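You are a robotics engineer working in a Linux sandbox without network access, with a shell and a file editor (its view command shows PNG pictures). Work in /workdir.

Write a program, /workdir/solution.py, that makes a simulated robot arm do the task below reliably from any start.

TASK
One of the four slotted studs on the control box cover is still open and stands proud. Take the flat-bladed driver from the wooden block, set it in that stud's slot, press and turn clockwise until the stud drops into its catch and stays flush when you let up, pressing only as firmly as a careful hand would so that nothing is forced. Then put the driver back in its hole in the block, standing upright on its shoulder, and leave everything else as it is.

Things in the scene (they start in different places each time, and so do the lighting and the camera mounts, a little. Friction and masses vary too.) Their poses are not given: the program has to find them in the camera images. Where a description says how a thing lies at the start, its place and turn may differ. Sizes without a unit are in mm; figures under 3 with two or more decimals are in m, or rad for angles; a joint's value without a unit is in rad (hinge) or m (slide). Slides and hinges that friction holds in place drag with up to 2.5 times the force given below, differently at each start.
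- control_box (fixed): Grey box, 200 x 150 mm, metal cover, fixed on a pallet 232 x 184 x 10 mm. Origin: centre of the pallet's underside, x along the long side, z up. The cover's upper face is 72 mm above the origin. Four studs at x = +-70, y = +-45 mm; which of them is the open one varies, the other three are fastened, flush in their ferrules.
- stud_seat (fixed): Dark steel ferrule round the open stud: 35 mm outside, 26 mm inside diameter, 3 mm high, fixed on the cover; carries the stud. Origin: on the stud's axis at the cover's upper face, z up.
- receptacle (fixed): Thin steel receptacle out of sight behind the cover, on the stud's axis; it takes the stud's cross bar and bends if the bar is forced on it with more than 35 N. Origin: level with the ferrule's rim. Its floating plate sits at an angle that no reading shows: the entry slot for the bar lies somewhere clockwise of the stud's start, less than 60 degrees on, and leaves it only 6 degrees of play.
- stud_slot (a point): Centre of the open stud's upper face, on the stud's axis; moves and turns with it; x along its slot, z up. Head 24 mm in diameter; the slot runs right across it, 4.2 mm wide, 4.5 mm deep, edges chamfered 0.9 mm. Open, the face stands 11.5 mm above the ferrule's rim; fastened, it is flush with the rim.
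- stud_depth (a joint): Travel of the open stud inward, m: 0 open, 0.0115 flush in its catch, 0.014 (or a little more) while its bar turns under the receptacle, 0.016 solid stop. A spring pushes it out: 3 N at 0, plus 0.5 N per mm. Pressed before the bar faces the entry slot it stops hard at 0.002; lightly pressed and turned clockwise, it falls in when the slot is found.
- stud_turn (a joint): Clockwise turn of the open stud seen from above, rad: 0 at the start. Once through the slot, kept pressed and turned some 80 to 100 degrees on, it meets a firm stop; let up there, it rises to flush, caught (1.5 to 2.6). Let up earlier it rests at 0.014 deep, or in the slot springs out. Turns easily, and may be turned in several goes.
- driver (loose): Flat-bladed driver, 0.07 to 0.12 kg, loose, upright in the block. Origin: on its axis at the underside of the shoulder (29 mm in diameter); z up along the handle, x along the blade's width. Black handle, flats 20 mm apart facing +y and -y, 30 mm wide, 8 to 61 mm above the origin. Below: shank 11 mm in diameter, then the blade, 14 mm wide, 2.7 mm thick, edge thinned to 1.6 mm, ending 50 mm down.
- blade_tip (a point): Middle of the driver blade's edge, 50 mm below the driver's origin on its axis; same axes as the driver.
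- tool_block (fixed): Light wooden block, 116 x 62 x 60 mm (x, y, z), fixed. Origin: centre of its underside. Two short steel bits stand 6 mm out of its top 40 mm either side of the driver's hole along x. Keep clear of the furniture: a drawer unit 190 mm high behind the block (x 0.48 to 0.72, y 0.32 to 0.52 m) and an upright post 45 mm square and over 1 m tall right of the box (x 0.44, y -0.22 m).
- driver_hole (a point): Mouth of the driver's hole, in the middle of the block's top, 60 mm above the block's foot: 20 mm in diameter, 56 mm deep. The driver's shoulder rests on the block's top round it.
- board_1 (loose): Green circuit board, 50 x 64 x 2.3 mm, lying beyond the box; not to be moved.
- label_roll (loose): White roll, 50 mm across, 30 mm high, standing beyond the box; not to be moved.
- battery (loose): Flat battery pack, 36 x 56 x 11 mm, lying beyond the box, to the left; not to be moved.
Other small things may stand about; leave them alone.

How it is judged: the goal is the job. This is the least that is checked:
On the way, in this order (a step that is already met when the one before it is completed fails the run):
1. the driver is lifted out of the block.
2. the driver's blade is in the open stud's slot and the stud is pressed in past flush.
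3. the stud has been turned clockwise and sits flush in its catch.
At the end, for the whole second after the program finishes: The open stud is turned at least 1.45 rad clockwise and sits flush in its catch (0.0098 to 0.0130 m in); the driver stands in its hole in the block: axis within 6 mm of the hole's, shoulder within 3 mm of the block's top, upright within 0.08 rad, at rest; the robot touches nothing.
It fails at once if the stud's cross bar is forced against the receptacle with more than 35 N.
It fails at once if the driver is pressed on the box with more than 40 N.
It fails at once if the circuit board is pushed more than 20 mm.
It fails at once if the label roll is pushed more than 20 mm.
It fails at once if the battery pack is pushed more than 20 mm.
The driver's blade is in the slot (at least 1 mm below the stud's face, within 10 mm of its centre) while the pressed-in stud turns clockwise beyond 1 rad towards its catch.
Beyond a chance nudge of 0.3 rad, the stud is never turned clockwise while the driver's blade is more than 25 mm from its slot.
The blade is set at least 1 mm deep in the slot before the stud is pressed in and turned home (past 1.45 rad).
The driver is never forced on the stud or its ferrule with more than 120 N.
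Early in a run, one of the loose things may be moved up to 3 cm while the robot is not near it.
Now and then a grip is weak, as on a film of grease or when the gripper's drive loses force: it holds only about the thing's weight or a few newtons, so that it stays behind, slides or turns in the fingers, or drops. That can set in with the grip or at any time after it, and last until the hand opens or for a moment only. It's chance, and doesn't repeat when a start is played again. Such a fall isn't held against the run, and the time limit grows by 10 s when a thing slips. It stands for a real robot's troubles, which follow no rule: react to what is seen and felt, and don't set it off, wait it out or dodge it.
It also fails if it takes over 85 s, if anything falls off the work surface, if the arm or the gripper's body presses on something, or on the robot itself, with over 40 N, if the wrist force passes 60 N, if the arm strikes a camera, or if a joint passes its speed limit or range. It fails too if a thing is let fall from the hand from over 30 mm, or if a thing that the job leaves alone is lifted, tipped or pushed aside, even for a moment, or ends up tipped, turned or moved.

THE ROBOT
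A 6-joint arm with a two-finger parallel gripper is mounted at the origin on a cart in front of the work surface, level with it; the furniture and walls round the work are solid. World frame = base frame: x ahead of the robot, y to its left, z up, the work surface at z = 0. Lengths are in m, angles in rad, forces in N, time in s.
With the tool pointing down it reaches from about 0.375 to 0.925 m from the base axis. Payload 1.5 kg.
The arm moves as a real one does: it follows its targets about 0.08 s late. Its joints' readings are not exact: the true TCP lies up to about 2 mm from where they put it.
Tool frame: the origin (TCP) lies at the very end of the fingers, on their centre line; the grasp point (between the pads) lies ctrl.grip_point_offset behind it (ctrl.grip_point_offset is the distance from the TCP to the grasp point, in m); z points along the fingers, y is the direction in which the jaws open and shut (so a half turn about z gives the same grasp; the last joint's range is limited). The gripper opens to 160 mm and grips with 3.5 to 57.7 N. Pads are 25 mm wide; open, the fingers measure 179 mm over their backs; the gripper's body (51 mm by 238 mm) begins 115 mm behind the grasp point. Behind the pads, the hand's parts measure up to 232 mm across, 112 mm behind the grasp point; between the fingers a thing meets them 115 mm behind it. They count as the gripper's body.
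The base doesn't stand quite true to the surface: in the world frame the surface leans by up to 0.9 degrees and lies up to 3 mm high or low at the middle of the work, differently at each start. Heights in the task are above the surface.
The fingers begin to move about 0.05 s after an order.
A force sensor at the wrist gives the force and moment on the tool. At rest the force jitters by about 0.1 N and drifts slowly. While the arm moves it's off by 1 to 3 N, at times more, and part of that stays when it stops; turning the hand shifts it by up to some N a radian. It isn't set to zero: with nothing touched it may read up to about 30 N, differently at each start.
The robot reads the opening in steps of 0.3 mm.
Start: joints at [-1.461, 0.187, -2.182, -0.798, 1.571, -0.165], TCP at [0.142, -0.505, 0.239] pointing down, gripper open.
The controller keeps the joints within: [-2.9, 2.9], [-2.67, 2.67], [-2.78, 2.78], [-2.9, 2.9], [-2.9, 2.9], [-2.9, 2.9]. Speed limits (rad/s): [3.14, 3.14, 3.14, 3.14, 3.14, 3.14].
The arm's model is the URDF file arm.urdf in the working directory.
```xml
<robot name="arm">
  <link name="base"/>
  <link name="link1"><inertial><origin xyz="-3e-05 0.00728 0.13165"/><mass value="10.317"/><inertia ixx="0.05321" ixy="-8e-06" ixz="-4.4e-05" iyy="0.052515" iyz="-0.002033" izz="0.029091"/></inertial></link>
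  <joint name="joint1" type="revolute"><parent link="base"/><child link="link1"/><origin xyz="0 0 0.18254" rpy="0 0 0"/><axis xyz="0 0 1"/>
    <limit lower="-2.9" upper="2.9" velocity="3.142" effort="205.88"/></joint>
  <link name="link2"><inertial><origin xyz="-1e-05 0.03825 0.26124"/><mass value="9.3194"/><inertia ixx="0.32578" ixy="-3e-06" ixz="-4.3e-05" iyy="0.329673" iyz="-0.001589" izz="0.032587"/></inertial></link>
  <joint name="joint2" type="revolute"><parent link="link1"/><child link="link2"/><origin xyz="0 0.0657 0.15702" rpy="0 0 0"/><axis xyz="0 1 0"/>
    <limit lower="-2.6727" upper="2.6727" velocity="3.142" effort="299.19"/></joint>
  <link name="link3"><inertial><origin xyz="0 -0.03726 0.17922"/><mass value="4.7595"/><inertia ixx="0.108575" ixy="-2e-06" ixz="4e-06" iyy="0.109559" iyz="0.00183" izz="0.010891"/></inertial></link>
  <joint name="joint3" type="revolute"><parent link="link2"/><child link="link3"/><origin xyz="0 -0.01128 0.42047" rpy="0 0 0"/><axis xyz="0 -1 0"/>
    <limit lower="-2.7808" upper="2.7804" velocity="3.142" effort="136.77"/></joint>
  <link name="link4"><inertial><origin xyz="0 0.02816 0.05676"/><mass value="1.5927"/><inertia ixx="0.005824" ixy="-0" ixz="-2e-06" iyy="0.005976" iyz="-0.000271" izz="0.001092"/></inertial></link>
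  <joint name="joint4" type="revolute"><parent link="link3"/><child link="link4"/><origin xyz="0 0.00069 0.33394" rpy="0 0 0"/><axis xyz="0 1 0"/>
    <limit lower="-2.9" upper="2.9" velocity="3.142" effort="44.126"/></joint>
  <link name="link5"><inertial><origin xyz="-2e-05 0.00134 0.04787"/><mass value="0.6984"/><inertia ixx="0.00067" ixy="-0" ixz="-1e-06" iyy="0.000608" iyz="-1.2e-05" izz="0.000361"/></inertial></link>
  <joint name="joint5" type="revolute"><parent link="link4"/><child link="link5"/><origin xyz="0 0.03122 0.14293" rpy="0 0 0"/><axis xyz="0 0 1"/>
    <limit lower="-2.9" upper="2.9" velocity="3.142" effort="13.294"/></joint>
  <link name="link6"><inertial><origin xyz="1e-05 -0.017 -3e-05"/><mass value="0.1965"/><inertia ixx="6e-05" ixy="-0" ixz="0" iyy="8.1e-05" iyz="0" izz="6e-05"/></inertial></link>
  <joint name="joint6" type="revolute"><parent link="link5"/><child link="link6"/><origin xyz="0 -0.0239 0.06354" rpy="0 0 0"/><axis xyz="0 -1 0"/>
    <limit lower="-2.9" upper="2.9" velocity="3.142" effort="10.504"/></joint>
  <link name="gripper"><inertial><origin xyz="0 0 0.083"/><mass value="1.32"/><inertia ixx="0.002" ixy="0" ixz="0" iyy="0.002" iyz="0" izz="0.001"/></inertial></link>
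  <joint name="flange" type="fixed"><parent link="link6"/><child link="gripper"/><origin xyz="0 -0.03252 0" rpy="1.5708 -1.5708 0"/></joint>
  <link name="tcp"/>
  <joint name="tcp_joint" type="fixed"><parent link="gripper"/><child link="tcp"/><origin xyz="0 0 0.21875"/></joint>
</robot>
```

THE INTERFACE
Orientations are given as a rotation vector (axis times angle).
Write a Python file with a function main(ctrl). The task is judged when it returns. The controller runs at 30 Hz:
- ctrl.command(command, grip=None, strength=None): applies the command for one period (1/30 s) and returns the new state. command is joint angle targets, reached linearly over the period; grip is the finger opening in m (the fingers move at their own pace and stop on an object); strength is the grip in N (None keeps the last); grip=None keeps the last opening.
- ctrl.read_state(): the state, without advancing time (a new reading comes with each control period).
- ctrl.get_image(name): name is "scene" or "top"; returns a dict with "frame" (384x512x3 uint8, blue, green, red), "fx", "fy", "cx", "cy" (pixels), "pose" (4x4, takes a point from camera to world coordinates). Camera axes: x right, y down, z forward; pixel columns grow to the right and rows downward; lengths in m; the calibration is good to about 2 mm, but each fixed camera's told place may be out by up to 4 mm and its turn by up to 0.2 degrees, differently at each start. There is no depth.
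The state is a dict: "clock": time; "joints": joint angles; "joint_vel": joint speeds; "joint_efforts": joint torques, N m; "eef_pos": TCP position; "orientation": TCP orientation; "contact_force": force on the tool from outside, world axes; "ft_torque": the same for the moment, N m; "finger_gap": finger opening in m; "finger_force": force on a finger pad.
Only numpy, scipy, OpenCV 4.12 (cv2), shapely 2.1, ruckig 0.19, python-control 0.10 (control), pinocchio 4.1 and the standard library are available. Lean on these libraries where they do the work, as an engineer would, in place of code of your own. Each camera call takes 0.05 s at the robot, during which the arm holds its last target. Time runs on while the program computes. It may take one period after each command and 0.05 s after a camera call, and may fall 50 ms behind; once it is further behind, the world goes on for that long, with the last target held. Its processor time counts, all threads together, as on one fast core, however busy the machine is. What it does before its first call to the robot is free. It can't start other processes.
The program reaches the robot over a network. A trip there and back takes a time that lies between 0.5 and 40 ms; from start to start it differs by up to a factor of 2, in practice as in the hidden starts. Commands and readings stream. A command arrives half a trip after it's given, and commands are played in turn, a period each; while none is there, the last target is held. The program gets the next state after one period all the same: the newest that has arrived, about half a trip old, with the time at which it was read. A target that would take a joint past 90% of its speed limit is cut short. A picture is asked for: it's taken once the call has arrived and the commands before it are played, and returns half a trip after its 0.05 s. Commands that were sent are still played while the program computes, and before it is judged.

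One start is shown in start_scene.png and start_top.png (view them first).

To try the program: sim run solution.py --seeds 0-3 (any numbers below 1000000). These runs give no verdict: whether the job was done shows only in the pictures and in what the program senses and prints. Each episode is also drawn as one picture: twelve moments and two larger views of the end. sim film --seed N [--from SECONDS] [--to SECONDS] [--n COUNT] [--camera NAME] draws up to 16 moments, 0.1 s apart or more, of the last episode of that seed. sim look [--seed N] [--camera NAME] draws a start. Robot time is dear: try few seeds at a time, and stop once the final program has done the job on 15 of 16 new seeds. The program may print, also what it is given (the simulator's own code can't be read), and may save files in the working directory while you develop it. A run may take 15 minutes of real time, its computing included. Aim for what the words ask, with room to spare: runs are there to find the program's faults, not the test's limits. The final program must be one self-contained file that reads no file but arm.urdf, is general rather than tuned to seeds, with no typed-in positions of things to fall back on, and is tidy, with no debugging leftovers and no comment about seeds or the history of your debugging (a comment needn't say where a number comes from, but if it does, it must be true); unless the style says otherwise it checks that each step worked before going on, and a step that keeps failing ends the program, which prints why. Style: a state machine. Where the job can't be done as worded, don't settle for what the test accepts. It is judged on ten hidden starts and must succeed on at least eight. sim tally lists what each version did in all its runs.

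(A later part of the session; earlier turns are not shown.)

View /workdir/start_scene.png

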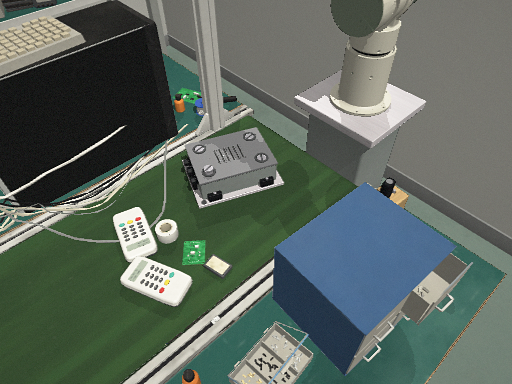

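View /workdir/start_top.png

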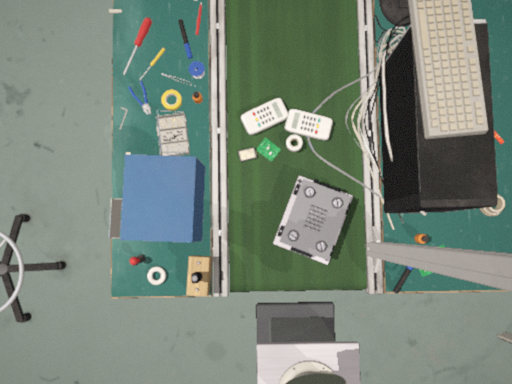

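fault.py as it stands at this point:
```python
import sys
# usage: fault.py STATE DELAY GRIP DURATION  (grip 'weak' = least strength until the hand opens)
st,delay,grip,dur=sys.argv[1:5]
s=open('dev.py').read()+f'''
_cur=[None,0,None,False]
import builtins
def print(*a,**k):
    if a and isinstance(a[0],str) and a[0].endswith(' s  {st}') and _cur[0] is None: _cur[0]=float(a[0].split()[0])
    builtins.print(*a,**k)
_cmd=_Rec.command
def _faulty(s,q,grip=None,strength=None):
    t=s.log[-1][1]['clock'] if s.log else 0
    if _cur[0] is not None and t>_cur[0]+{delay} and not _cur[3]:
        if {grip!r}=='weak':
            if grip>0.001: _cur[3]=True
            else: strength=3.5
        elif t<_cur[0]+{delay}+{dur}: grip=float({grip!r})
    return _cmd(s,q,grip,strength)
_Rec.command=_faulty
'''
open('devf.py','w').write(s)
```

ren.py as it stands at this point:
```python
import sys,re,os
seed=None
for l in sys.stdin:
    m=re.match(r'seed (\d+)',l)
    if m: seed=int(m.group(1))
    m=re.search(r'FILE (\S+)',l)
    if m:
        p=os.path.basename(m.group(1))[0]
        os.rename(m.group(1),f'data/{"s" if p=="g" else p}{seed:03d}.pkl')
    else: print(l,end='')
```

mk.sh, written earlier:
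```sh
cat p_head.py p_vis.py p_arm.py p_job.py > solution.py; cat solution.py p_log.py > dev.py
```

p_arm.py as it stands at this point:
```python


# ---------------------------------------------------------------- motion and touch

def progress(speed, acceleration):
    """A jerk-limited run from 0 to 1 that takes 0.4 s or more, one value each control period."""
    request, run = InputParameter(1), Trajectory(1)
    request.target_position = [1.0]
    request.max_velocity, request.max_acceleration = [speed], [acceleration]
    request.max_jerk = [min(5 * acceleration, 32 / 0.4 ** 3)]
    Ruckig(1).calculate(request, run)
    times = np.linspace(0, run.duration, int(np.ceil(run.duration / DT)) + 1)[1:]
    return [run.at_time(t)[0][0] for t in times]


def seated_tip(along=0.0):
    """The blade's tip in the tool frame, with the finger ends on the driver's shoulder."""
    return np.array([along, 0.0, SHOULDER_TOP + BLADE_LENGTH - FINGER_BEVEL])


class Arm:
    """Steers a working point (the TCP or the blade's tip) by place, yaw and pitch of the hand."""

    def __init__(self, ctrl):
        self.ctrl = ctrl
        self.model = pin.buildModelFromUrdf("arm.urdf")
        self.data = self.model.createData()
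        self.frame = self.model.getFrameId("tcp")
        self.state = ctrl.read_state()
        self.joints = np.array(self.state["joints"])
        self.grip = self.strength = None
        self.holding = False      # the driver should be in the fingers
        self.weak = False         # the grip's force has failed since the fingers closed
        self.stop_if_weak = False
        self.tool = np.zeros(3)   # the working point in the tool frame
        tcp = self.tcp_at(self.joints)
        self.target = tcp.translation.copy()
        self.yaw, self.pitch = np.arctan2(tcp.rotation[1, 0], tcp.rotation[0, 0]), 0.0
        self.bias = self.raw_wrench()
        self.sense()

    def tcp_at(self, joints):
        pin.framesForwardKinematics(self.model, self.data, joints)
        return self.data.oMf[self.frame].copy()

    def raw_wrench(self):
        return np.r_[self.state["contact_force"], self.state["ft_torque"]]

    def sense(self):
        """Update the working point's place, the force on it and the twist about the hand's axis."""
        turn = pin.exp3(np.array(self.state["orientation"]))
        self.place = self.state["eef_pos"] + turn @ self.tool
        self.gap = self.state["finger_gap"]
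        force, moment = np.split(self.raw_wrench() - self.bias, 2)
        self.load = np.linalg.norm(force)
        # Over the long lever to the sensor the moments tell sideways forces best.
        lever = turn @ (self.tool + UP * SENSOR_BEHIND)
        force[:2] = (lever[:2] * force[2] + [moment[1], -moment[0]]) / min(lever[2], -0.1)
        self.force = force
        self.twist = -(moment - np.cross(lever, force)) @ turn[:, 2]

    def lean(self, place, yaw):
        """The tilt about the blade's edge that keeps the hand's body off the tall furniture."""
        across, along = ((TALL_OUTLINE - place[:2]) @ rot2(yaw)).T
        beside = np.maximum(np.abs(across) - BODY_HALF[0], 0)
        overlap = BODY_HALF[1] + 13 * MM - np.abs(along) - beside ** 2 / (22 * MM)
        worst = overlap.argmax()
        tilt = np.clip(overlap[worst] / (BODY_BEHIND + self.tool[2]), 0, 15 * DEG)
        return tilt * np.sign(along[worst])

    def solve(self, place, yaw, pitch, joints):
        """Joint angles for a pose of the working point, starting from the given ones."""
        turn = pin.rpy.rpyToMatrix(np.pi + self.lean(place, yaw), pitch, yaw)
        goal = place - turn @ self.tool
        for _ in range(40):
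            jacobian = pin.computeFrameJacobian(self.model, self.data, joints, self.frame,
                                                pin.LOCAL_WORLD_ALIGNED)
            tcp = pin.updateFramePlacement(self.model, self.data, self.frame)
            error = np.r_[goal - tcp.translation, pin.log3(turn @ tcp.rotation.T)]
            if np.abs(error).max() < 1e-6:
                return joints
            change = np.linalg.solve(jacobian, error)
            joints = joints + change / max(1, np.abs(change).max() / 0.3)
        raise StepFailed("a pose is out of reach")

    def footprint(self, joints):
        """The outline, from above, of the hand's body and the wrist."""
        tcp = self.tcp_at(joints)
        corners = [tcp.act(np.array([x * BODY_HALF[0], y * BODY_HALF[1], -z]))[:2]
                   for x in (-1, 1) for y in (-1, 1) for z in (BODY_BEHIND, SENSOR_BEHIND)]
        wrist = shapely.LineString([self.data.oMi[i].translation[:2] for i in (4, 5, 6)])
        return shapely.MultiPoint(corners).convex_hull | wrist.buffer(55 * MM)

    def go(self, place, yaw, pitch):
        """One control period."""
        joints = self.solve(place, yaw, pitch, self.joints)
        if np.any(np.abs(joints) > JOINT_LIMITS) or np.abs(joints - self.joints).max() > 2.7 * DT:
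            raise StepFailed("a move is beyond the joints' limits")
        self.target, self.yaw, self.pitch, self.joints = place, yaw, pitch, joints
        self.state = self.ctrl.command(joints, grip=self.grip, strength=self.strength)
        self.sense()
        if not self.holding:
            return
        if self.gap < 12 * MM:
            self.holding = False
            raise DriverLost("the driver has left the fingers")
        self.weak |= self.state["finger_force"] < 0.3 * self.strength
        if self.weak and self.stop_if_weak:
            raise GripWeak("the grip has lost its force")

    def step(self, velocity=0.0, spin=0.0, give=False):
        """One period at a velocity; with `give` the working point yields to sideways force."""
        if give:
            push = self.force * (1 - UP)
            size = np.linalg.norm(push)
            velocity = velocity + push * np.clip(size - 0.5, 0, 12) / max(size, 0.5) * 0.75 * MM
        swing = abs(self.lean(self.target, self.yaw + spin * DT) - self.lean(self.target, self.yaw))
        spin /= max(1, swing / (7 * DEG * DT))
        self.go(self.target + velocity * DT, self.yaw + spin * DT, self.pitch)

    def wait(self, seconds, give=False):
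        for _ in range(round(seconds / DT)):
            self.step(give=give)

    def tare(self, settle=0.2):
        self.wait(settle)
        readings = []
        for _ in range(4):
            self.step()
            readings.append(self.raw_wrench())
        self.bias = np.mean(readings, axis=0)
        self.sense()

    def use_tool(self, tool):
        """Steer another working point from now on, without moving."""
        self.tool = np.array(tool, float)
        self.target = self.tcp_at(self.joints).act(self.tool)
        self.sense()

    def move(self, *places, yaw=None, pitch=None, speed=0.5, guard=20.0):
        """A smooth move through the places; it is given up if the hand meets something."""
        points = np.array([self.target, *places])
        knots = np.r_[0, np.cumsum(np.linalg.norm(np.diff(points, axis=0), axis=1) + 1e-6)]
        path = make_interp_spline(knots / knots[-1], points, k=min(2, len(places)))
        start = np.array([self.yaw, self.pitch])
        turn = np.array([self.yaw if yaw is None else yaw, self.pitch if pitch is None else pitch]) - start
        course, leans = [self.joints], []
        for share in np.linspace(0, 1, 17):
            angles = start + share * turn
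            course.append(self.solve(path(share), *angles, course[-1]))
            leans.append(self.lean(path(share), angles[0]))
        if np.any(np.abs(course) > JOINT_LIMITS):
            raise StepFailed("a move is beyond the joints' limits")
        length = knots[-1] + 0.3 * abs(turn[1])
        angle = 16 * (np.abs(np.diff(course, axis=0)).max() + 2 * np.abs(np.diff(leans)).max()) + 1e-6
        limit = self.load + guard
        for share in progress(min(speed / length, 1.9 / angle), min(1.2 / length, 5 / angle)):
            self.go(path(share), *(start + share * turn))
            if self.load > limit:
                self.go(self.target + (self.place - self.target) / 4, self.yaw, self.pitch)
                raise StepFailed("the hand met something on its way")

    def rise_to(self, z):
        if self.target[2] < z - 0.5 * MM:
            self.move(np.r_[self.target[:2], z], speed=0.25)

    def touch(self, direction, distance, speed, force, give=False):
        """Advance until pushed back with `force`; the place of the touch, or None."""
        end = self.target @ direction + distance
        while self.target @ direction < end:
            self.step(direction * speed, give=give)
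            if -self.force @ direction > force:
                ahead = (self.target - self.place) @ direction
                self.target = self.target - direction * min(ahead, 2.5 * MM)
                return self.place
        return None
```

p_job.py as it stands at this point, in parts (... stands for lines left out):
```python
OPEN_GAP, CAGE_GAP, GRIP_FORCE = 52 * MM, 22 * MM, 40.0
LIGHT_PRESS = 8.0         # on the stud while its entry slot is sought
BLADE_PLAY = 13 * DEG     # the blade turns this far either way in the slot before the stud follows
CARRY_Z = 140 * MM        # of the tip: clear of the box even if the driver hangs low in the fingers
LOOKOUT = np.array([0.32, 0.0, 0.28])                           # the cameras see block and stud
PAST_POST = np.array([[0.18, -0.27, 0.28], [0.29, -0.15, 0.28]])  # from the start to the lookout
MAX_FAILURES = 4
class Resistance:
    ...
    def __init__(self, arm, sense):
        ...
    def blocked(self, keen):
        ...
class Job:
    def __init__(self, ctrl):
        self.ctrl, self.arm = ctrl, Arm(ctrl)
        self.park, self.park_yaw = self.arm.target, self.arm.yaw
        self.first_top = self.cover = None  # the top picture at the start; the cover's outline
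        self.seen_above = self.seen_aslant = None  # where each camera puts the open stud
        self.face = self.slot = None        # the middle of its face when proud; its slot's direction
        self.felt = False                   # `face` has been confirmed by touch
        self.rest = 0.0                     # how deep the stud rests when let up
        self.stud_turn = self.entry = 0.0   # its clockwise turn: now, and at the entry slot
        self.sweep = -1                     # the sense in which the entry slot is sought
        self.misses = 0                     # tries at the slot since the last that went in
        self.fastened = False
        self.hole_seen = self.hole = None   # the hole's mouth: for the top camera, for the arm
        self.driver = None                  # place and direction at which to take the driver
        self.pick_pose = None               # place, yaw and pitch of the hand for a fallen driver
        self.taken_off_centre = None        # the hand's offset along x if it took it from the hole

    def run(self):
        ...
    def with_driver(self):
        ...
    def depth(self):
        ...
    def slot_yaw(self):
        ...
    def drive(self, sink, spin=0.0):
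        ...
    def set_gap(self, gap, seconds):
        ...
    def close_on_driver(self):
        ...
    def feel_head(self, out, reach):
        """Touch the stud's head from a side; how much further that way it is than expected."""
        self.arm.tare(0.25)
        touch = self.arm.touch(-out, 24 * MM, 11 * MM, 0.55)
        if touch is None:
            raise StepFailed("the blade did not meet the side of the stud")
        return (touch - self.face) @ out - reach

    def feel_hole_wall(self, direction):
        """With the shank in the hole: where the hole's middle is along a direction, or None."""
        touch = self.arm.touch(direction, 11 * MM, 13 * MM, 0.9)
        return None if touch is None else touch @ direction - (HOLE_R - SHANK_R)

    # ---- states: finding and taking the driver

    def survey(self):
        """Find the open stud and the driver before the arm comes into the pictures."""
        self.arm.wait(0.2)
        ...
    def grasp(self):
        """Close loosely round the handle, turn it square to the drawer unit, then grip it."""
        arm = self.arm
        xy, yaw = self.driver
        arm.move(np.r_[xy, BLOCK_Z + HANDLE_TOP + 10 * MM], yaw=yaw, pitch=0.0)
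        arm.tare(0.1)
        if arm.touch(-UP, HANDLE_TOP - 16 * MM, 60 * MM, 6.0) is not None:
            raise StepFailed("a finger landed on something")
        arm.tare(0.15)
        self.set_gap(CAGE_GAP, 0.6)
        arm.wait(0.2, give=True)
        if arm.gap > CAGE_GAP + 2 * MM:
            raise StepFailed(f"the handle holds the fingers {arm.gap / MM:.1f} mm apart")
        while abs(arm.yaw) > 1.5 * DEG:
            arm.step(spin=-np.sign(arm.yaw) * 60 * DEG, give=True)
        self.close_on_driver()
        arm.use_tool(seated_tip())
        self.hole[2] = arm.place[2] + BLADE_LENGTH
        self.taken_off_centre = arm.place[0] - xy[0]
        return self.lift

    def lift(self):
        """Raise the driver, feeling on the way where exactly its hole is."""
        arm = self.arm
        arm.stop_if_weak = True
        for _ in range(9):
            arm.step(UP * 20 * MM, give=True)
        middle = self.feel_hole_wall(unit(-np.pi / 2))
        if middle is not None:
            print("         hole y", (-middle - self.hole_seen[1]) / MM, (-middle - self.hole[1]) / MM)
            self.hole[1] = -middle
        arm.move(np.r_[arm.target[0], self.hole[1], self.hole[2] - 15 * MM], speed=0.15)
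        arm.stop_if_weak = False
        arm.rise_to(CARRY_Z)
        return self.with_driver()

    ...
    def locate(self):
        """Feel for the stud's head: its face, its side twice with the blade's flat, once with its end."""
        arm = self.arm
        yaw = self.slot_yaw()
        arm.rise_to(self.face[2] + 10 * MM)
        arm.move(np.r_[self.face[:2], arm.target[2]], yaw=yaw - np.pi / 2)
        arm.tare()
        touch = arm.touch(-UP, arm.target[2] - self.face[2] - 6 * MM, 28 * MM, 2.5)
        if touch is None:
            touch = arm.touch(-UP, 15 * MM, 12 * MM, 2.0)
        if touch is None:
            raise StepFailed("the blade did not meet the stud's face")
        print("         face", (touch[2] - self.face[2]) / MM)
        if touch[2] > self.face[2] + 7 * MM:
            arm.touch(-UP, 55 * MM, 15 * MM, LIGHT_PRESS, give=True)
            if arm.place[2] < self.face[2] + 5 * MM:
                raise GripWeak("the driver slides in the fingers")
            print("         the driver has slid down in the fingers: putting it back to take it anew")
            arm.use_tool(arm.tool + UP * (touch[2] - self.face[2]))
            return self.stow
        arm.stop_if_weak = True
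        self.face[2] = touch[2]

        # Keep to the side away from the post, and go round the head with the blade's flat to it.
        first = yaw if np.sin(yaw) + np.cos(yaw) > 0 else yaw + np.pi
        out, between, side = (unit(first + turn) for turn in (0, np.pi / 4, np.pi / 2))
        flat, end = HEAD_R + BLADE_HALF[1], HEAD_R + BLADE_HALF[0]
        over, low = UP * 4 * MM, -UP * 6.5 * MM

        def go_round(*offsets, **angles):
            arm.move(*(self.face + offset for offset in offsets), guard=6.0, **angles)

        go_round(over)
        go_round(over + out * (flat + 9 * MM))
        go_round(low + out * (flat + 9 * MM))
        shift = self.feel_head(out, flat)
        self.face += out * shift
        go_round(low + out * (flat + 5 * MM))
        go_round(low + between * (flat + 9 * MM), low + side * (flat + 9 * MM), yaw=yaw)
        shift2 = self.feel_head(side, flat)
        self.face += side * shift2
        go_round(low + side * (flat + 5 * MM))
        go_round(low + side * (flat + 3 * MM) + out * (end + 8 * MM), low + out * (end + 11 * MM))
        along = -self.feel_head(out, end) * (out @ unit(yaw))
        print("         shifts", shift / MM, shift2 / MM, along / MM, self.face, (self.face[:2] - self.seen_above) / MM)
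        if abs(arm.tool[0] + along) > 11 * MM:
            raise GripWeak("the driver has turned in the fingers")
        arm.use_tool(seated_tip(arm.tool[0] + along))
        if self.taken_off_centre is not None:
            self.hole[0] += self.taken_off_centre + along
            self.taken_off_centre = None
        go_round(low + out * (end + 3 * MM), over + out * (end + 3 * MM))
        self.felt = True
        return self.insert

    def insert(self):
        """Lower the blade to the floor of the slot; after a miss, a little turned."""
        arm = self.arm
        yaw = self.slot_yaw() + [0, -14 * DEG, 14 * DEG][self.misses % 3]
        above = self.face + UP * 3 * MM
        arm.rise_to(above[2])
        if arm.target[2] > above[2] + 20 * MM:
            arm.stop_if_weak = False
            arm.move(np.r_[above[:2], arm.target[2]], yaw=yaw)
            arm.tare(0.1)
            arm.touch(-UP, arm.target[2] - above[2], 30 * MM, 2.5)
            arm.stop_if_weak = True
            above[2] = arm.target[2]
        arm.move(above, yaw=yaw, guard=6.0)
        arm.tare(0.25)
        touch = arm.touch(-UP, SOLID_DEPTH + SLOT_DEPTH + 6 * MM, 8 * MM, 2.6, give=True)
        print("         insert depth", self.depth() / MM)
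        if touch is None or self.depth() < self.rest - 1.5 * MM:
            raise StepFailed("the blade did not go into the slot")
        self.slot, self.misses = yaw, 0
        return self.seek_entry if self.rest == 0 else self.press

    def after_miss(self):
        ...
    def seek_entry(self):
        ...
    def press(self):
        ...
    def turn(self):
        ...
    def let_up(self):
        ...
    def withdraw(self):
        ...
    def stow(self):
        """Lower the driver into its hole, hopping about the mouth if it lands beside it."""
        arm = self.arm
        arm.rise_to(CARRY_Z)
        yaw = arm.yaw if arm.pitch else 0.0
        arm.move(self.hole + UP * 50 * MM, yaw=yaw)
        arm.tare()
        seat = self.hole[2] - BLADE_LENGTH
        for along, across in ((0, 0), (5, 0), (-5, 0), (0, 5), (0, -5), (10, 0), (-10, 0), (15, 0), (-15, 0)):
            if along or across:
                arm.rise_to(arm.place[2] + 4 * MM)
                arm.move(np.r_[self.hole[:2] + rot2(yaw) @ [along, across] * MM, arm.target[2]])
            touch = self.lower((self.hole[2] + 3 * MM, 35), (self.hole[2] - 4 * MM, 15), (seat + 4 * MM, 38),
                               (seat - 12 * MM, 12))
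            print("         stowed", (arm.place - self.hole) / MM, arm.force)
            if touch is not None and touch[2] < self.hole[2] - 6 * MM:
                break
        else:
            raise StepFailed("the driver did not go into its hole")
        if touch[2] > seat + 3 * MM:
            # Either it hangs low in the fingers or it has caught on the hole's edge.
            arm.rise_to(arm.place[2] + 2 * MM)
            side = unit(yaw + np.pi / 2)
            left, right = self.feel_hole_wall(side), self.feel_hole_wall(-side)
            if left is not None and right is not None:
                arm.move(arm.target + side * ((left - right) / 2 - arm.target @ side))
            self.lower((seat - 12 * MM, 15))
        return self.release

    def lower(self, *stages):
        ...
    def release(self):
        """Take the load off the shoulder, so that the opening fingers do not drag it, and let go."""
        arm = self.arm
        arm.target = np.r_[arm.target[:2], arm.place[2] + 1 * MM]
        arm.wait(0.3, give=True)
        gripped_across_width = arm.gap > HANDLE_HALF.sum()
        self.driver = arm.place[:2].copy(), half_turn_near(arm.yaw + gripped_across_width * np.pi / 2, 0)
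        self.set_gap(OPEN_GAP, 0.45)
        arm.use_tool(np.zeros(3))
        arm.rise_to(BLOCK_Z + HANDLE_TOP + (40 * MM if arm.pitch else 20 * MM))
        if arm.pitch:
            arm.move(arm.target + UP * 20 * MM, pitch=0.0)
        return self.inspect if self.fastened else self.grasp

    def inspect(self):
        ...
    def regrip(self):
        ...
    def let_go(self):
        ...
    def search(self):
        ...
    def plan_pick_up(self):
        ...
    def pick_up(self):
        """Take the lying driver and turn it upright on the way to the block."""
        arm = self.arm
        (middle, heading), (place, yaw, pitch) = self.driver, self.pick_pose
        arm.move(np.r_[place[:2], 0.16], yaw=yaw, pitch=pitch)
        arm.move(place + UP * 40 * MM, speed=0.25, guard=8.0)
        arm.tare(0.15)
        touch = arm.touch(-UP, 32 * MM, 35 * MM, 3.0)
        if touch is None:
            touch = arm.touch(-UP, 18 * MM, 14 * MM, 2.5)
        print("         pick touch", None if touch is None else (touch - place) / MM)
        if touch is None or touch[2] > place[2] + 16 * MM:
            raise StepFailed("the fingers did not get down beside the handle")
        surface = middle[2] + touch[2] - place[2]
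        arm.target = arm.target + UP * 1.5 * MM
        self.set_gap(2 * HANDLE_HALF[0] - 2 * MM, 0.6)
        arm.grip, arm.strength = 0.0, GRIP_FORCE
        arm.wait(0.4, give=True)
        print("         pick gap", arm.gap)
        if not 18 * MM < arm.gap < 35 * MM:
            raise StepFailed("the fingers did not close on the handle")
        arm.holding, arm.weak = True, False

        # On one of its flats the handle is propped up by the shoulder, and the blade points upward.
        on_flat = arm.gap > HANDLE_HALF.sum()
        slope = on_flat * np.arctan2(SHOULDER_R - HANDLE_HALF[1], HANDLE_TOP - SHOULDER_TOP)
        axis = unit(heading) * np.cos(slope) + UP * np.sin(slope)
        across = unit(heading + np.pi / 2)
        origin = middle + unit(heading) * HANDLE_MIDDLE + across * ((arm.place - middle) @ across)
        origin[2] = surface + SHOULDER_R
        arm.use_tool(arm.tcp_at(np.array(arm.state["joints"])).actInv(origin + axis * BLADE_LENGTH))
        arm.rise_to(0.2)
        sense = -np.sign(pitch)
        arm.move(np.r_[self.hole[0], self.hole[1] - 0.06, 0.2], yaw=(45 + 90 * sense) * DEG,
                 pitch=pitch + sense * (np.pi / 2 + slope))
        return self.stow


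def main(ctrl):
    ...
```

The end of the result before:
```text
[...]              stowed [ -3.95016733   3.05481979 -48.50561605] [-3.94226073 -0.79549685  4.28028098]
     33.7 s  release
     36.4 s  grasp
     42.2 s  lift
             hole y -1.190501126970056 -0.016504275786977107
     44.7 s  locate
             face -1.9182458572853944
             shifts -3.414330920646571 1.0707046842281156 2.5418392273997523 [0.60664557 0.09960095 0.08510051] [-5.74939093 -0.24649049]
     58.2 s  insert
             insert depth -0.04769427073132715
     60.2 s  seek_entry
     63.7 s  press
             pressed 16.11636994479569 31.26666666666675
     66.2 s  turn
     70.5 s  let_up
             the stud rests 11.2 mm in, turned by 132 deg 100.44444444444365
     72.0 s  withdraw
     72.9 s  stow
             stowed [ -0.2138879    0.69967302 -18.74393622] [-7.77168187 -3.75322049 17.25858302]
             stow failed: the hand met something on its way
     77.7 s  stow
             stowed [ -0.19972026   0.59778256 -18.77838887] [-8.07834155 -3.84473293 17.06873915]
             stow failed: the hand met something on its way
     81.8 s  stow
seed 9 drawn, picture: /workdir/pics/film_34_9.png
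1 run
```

```bash
cd /workdir; python3 pl.py 9 74.5 82 pics/a.png;python3 pl.py 9 27 45 pics/b.png; sim film --seed 9 --from 11 --to 42 --n 16 --camera scene
```

View /workdir/pics/a.png

View /workdir/pics/b.png

View /workdir/pics/film_34_9.png

```text
picture: /workdir/pics/part_2_9.png
```

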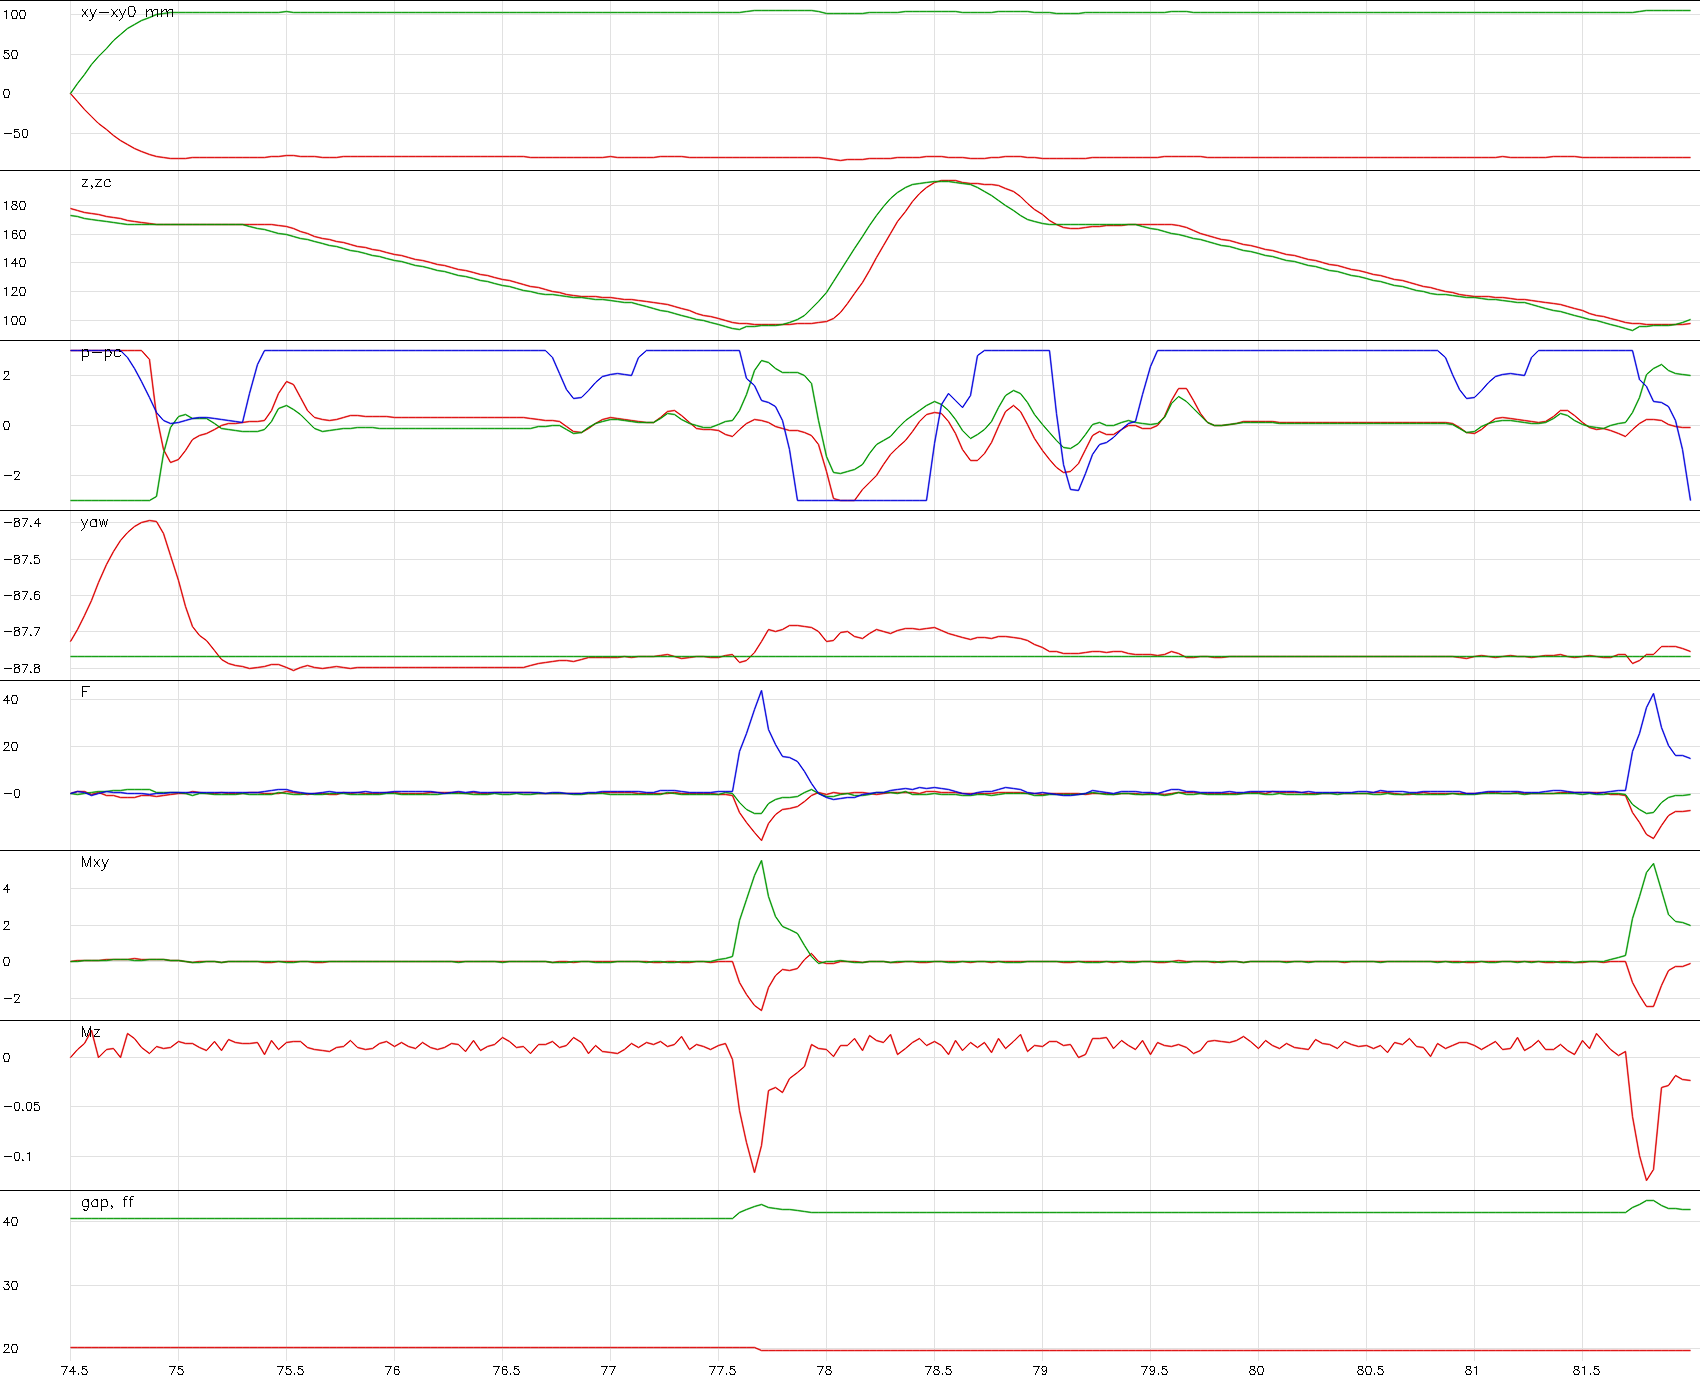

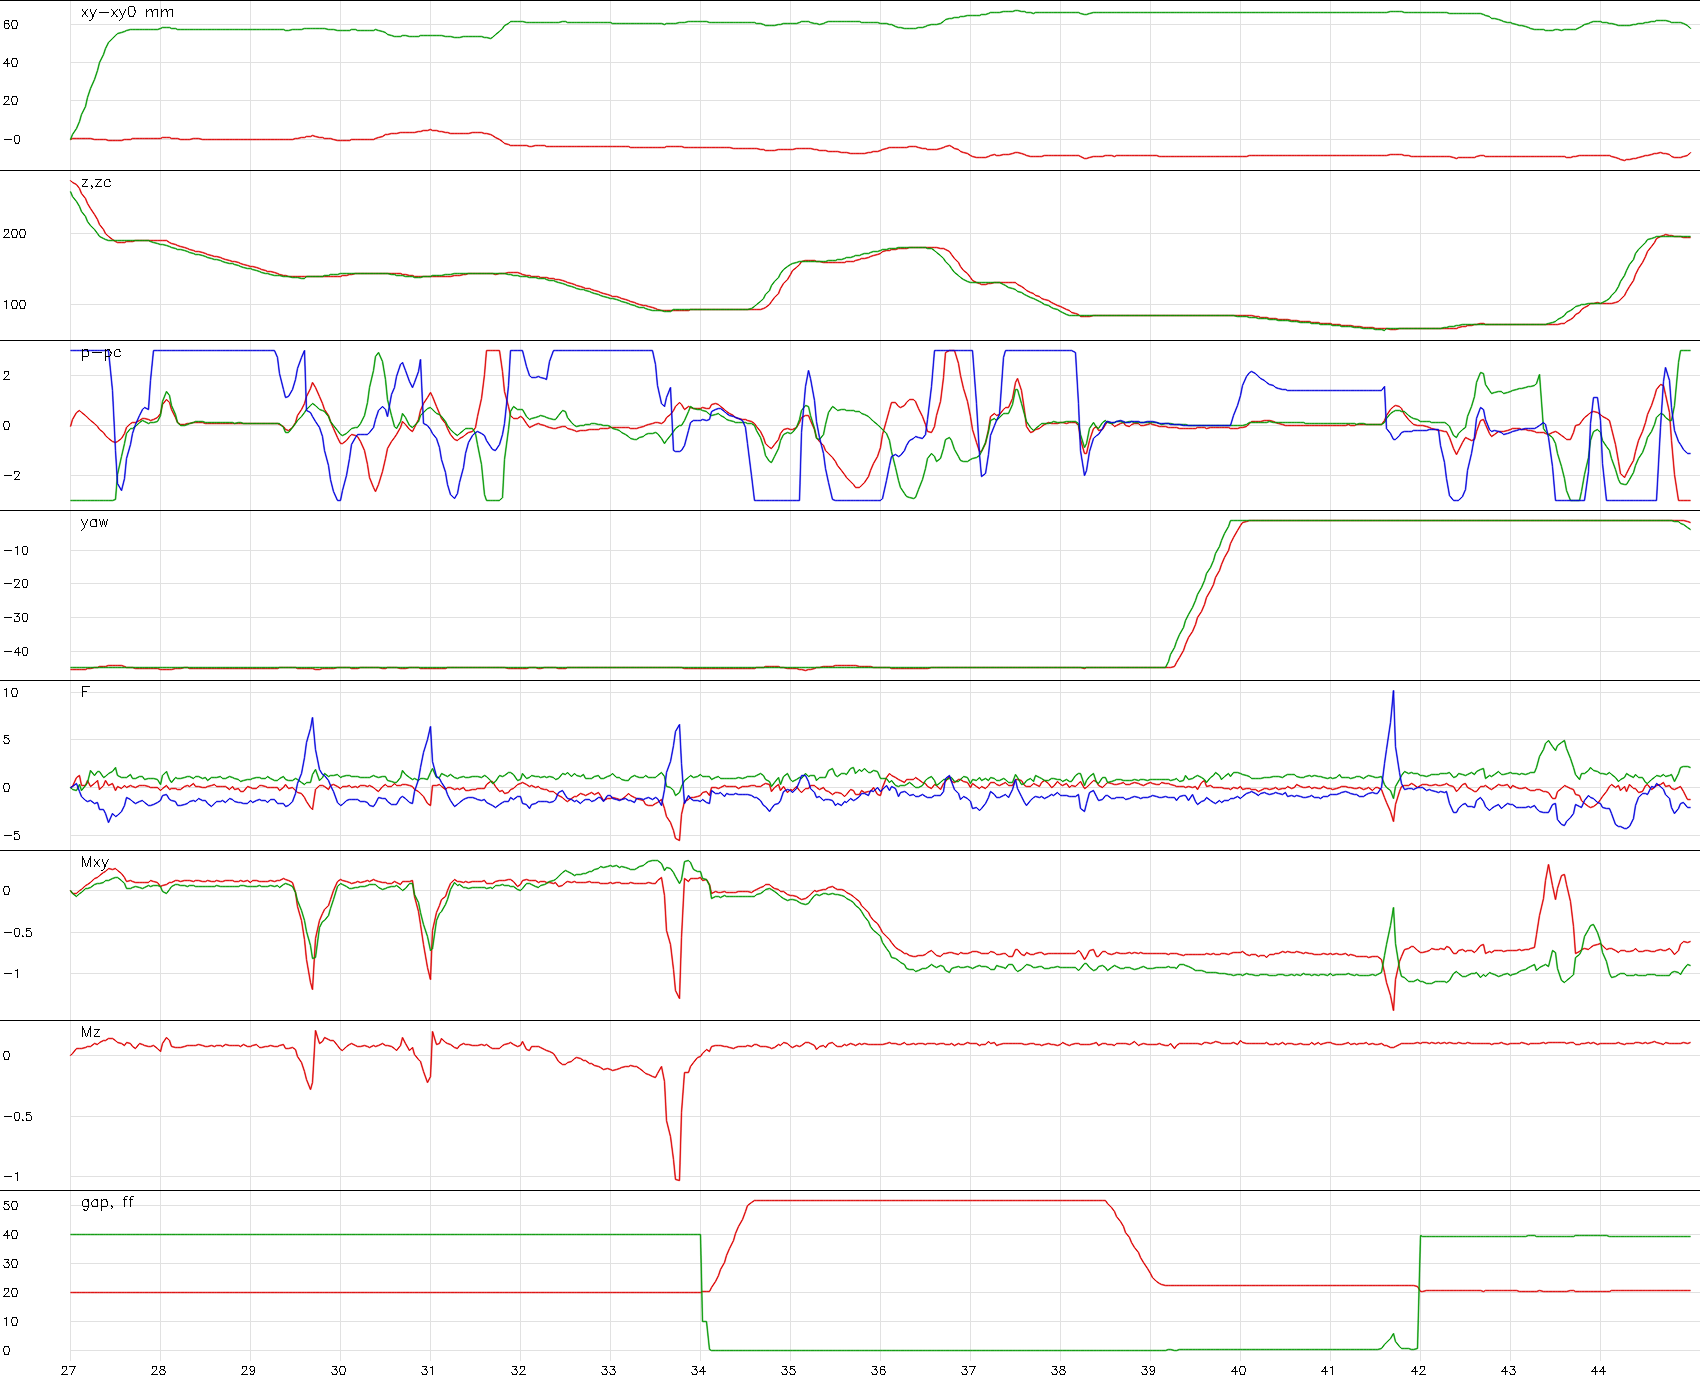

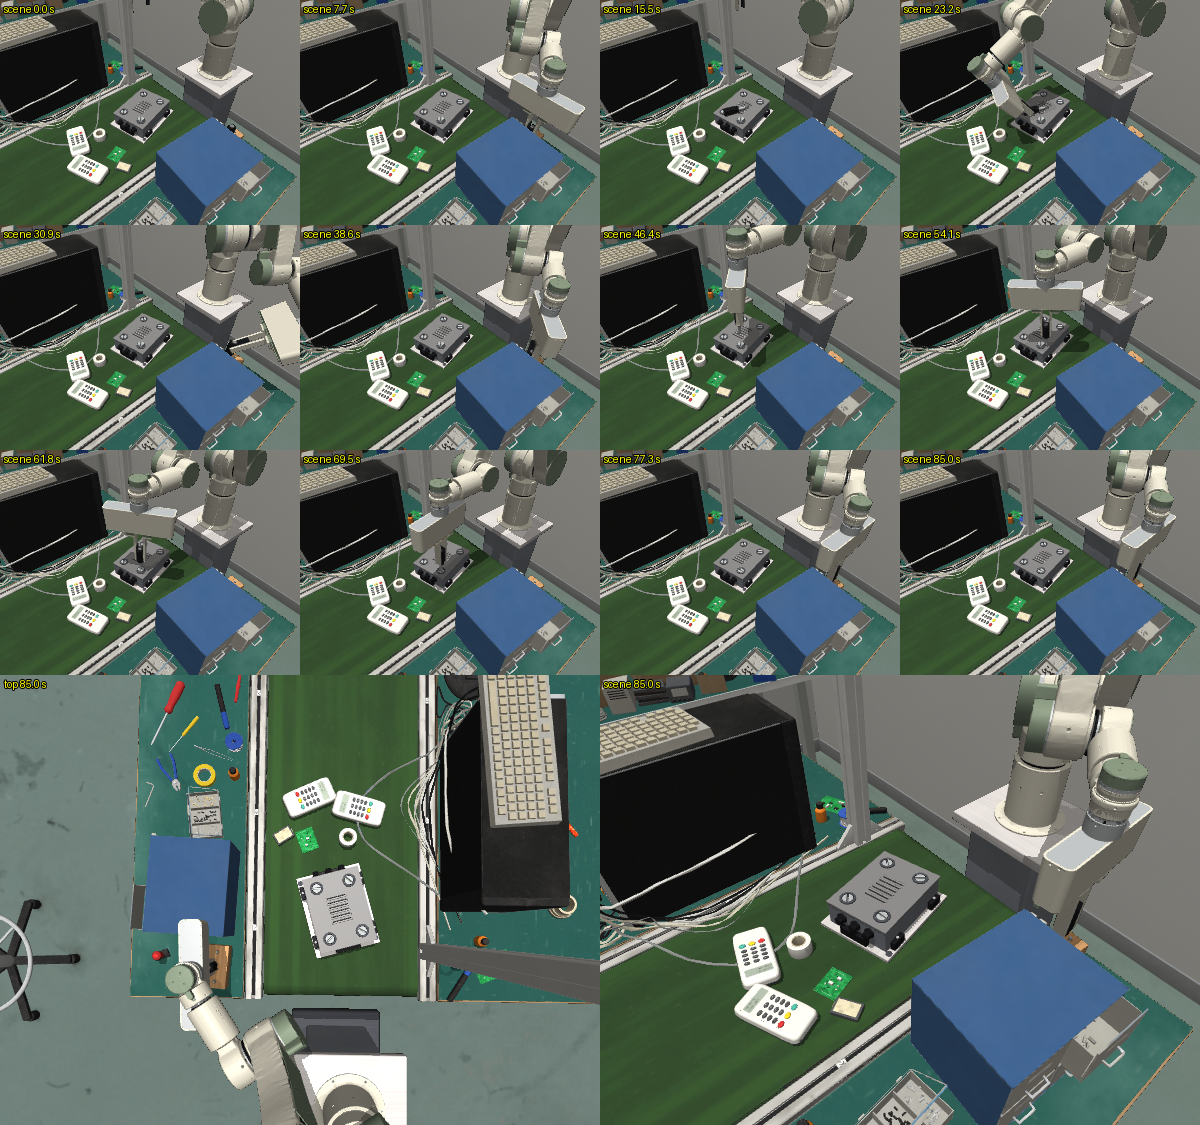

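```bash
cd /workdir; python3 - <<'E'
def sub(s,a,b):
    assert a in s,a
    return s.replace(a,b)
s=open('p_arm.py').read()
s=sub(s,'''[1:]
    return [run.at_time(t)[0][0] for t in times]''','''[1:-1]
    return [run.at_time(t)[0][0] for t in times] + [1.0]''')
s=sub(s,"self.target = self.target - direction * min(ahead, 2.5 * MM)","self.target = self.target - direction * (ahead + max(speed - 12 * MM, 0) * 0.12)")
s=sub(s,'''"""Advance until pushed back with `force`; the place of the touch, or None."""''','''"""Advance until pushed back with `force`, then brake; the place of the touch, or None."""''')
s=sub(s,"self.move(np.r_[self.target[:2], z], speed=0.25)","self.move(np.r_[self.target[:2], z], speed=0.25, guard=35.0)")
open('p_arm.py','w').write(s)
s=open('p_job.py').read()
s=sub(s,"        self.taken_off_centre = None        # the hand's offset along x if it took it from the hole\n","        self.same_grip = False              # the grip is still the one with which the hole was felt\n")
s=sub(s,'''    def feel_hole_wall(self, direction):
        """With the shank in the hole: where the hole's middle is along a direction, or None."""
        touch = self.arm.touch(direction, 11 * MM, 13 * MM, 0.9)
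        return None if touch is None else touch @ direction - (HOLE_R - SHANK_R)
''','''    def centre_in_hole(self, direction, half_width):
        """Touch the hole's wall with a part of the driver that is so wide, and go to the middle."""
        arm = self.arm
        start = arm.target
        touch = arm.touch(direction, 2 * (HOLE_R - half_width) + 2 * MM, 14 * MM, 0.8)
        shift = 0.0 if touch is None else (touch - start) @ direction - (HOLE_R - half_width)
        for place in np.linspace(arm.target, start + direction * shift, 7)[1:]:
            arm.go(place, arm.yaw, arm.pitch)
''')
s=sub(s,"        self.taken_off_centre = arm.place[0] - xy[0]\n","")
a=s.index("        middle = self.feel_hole_wall(unit");b=s.index("        arm.stop_if_weak = False\n        arm.rise_to(CARRY_Z)")
s=s[:a]+'''        self.centre_in_hole(unit(-np.pi / 2), SHANK_R)
        self.centre_in_hole(unit(0), BLADE_HALF[0])
        print("         hole", (arm.target[:2] - self.hole_seen) / MM, (arm.target - self.hole)[:2] / MM)
        self.hole[:2], self.same_grip = arm.target[:2], True
'''+s[b:]
s=sub(s,'''        if self.taken_off_centre is not None:
            self.hole[0] += self.taken_off_centre + along
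            self.taken_off_centre = None
''','''        if self.same_grip:
            self.hole[0] += along
''')
s=sub(s,"        self.taken_off_centre = None\n        return self.withdraw","        self.same_grip = False\n        return self.withdraw")
s=sub(s,"arm.touch(-UP, HANDLE_TOP - 16 * MM, 60 * MM, 6.0)","arm.touch(-UP, HANDLE_TOP - 10 * MM, 65 * MM, 6.0)")
s=sub(s,"np.sign(arm.yaw) * 60 * DEG","np.sign(arm.yaw) * 75 * DEG")
s=sub(s,"6 * MM, 28 * MM, 2.5)","6 * MM, 25 * MM, 2.5)")
s=sub(s,"above[2], 30 * MM, 2.5)","above[2], 25 * MM, 2.5)")
s=sub(s,"arm.move(self.hole + UP * 50 * MM, yaw=yaw)","arm.move(self.hole + UP * (12 * MM if arm.pitch else 45 * MM), yaw=yaw)")
s=sub(s,'''self.lower((self.hole[2] + 3 * MM, 35), (self.hole[2] - 4 * MM, 15), (seat + 4 * MM, 38),
                               (seat - 12 * MM, 12))''','''self.lower((self.hole[2] + 3 * MM, 28), (self.hole[2] - 3 * MM, 16), (seat + 3 * MM, 28),
                               (seat - 12 * MM, 12))''')
s=sub(s,'''            side = unit(yaw + np.pi / 2)
            left, right = self.feel_hole_wall(side), self.feel_hole_wall(-side)
            if left is not None and right is not None:
                arm.move(arm.target + side * ((left - right) / 2 - arm.target @ side))
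''','''            self.centre_in_hole(unit(yaw + np.pi / 2), SHANK_R)
            self.centre_in_hole(unit(yaw), BLADE_HALF[0])
''')
s=sub(s,"self.driver = arm.place[:2].copy(), half_turn_near(","xy = self.hole[:2] if arm.pitch else arm.place[:2]\n        self.driver = xy.copy(), half_turn_near(")
s=sub(s,"if touch[2] > seat + 3 * MM:","if touch[2] > seat + 6 * MM:")
s=sub(s,"touch = arm.touch(-UP, 32 * MM, 35 * MM, 3.0)","touch = arm.touch(-UP, 22 * MM, 28 * MM, 3.0)").replace("arm.move(place + UP * 40 * MM,","arm.move(place + UP * 30 * MM,")
open('p_job.py','w').write(s)
E
sh mk.sh; python3 fault.py locate 0.55 0.04 0.3; sim run devf.py --seeds 10 | python3 ren.py;  python3 fault.py turn 1.5 weak 0; sim run devf.py --seeds 11 | python3 ren.py
```

```text
seed 10: ran (79.24 s, 0.77 s of it while the program computed)
  peaks (forces smoothed over 0.04 s; joint_speed as a share of its limit): {'wrist_N': 18.97, 'joint_speed': 0.59}
  printed:
      0.0 s  survey
             standing 0.07329217646891655 0.6096223681286984 [0.59454712 3.69253232]
             open stud at [ 0.5626 -0.0956  0.0862], slot at 24 deg
      3.0 s  grasp
      7.3 s  lift
             hole [-0.46427219 -2.82964099] [ 0.20955708 -3.58824402]
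     10.0 s  locate
             locate failed: the driver has left the fingers
     11.1 s  let_go
     11.8 s  search
             standing 0.24810563679586342 0.2688353862513266 [ 2.78152206 -9.09008239]
             fallen 0.9368377124476122
             the driver lies at [0.539 0.075 0.   ], heading 162 deg
     16.9 s  pick_up
             pick touch [0.12113613 0.0330485  9.7221227 ]
             pick gap 0.019778
     25.1 s  stow
             stowed [ 1.40147992  0.31680323 -0.45939383] [-0.83020728 -0.4143801   4.58796284]
             stowed [ 4.70891335 -3.51556207 -0.35843116] [-0.72613511 -0.37069375  4.03691449]
             stowed [ -3.67266561   3.50891659 -49.75169964] [-3.78118717 -0.48283085  4.54355344]
     32.0 s  release
     34.8 s  grasp
     39.5 s  lift
             hole [-3.59485918 -3.12625427] [-3.130587   -0.29661329]
     41.6 s  locate
             face 0.4575484418181536
             shifts -0.25478829128306596 -0.3808718252449172 -0.3304922208699038 [ 0.56249182 -0.09600473  0.08670563] [-0.74907758  0.30658743]
     54.9 s  insert
             insert depth 0.025760798420385034
     57.0 s  seek_entry
     59.5 s  press
             pressed 16.185390210033358 16.33333333333332
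     61.7 s  turn
     65.9 s  let_up
             the stud rests 11.1 mm in, turned by 115 deg 98.3111111111109
     67.3 s  withdraw
     68.2 s  stow
             stowed [  0.25711775   0.18239379 -49.99616443] [-1.26658328 -0.69332252  3.93582233]
     74.6 s  release
     76.1 s  inspect
             standing 0.09824213581644825 0.6322032350755543 [-0.12334448 -1.11084932]
    Done: the stud is flush in its catch and the driver stands in its block.
seed 10 drawn, picture: /workdir/pics/film_35_10.png
1 run
seed 11: ran (60.83 s, 0.27 s of it while the program computed)
  peaks (forces smoothed over 0.04 s; joint_speed as a share of its limit): {'wrist_N': 16.05, 'joint_speed': 0.6}
  printed:
      0.0 s  survey
             standing 0.1508563261487487 0.5297888974523323 [-0.87150437  2.86747416]
             open stud at [ 0.5944 -0.0193  0.0856], slot at -27 deg
      3.1 s  grasp
      8.1 s  lift
             hole [1.70605061 3.22266167] [0.40813508 3.18699048]
     10.3 s  locate
             face -1.4667388215787724
             shifts 2.1604028085798963 3.792935490878592 2.90092342813663 [ 0.59808104 -0.01691776  0.08416666] [4.96043465 2.41046668]
     23.6 s  insert
             insert depth -0.05898012465910263
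     25.6 s  seek_entry
     28.2 s  press
             pressed 16.096079411556175 15.80000000000015
     30.4 s  turn
             turn failed: the grip has lost its force
     32.0 s  let_up
             the stud rests 13.6 mm in, turned by 57 deg 41.51111111111127
     33.2 s  regrip
     35.2 s  withdraw
     36.2 s  insert
             insert depth 13.773038627301503
     42.2 s  press
             pressed 16.06035347424374 57.311111111111416
     43.8 s  turn
     47.2 s  let_up
             the stud rests 11.1 mm in, turned by 116 deg 99.88888888888947
     48.8 s  withdraw
     49.7 s  stow
             stowed [  0.40168544   0.28704969 -50.08568441] [-0.95513352 -0.58638085  4.6280208 ]
     56.1 s  release
     57.6 s  inspect
             standing 0.13856653146797304 0.5408063530513176 [ 0.42040268 -0.18438485]
    Done: the stud is flush in its catch and the driver stands in its block.
seed 11 drawn, picture: /workdir/pics/film_36_11.png
1 run
```

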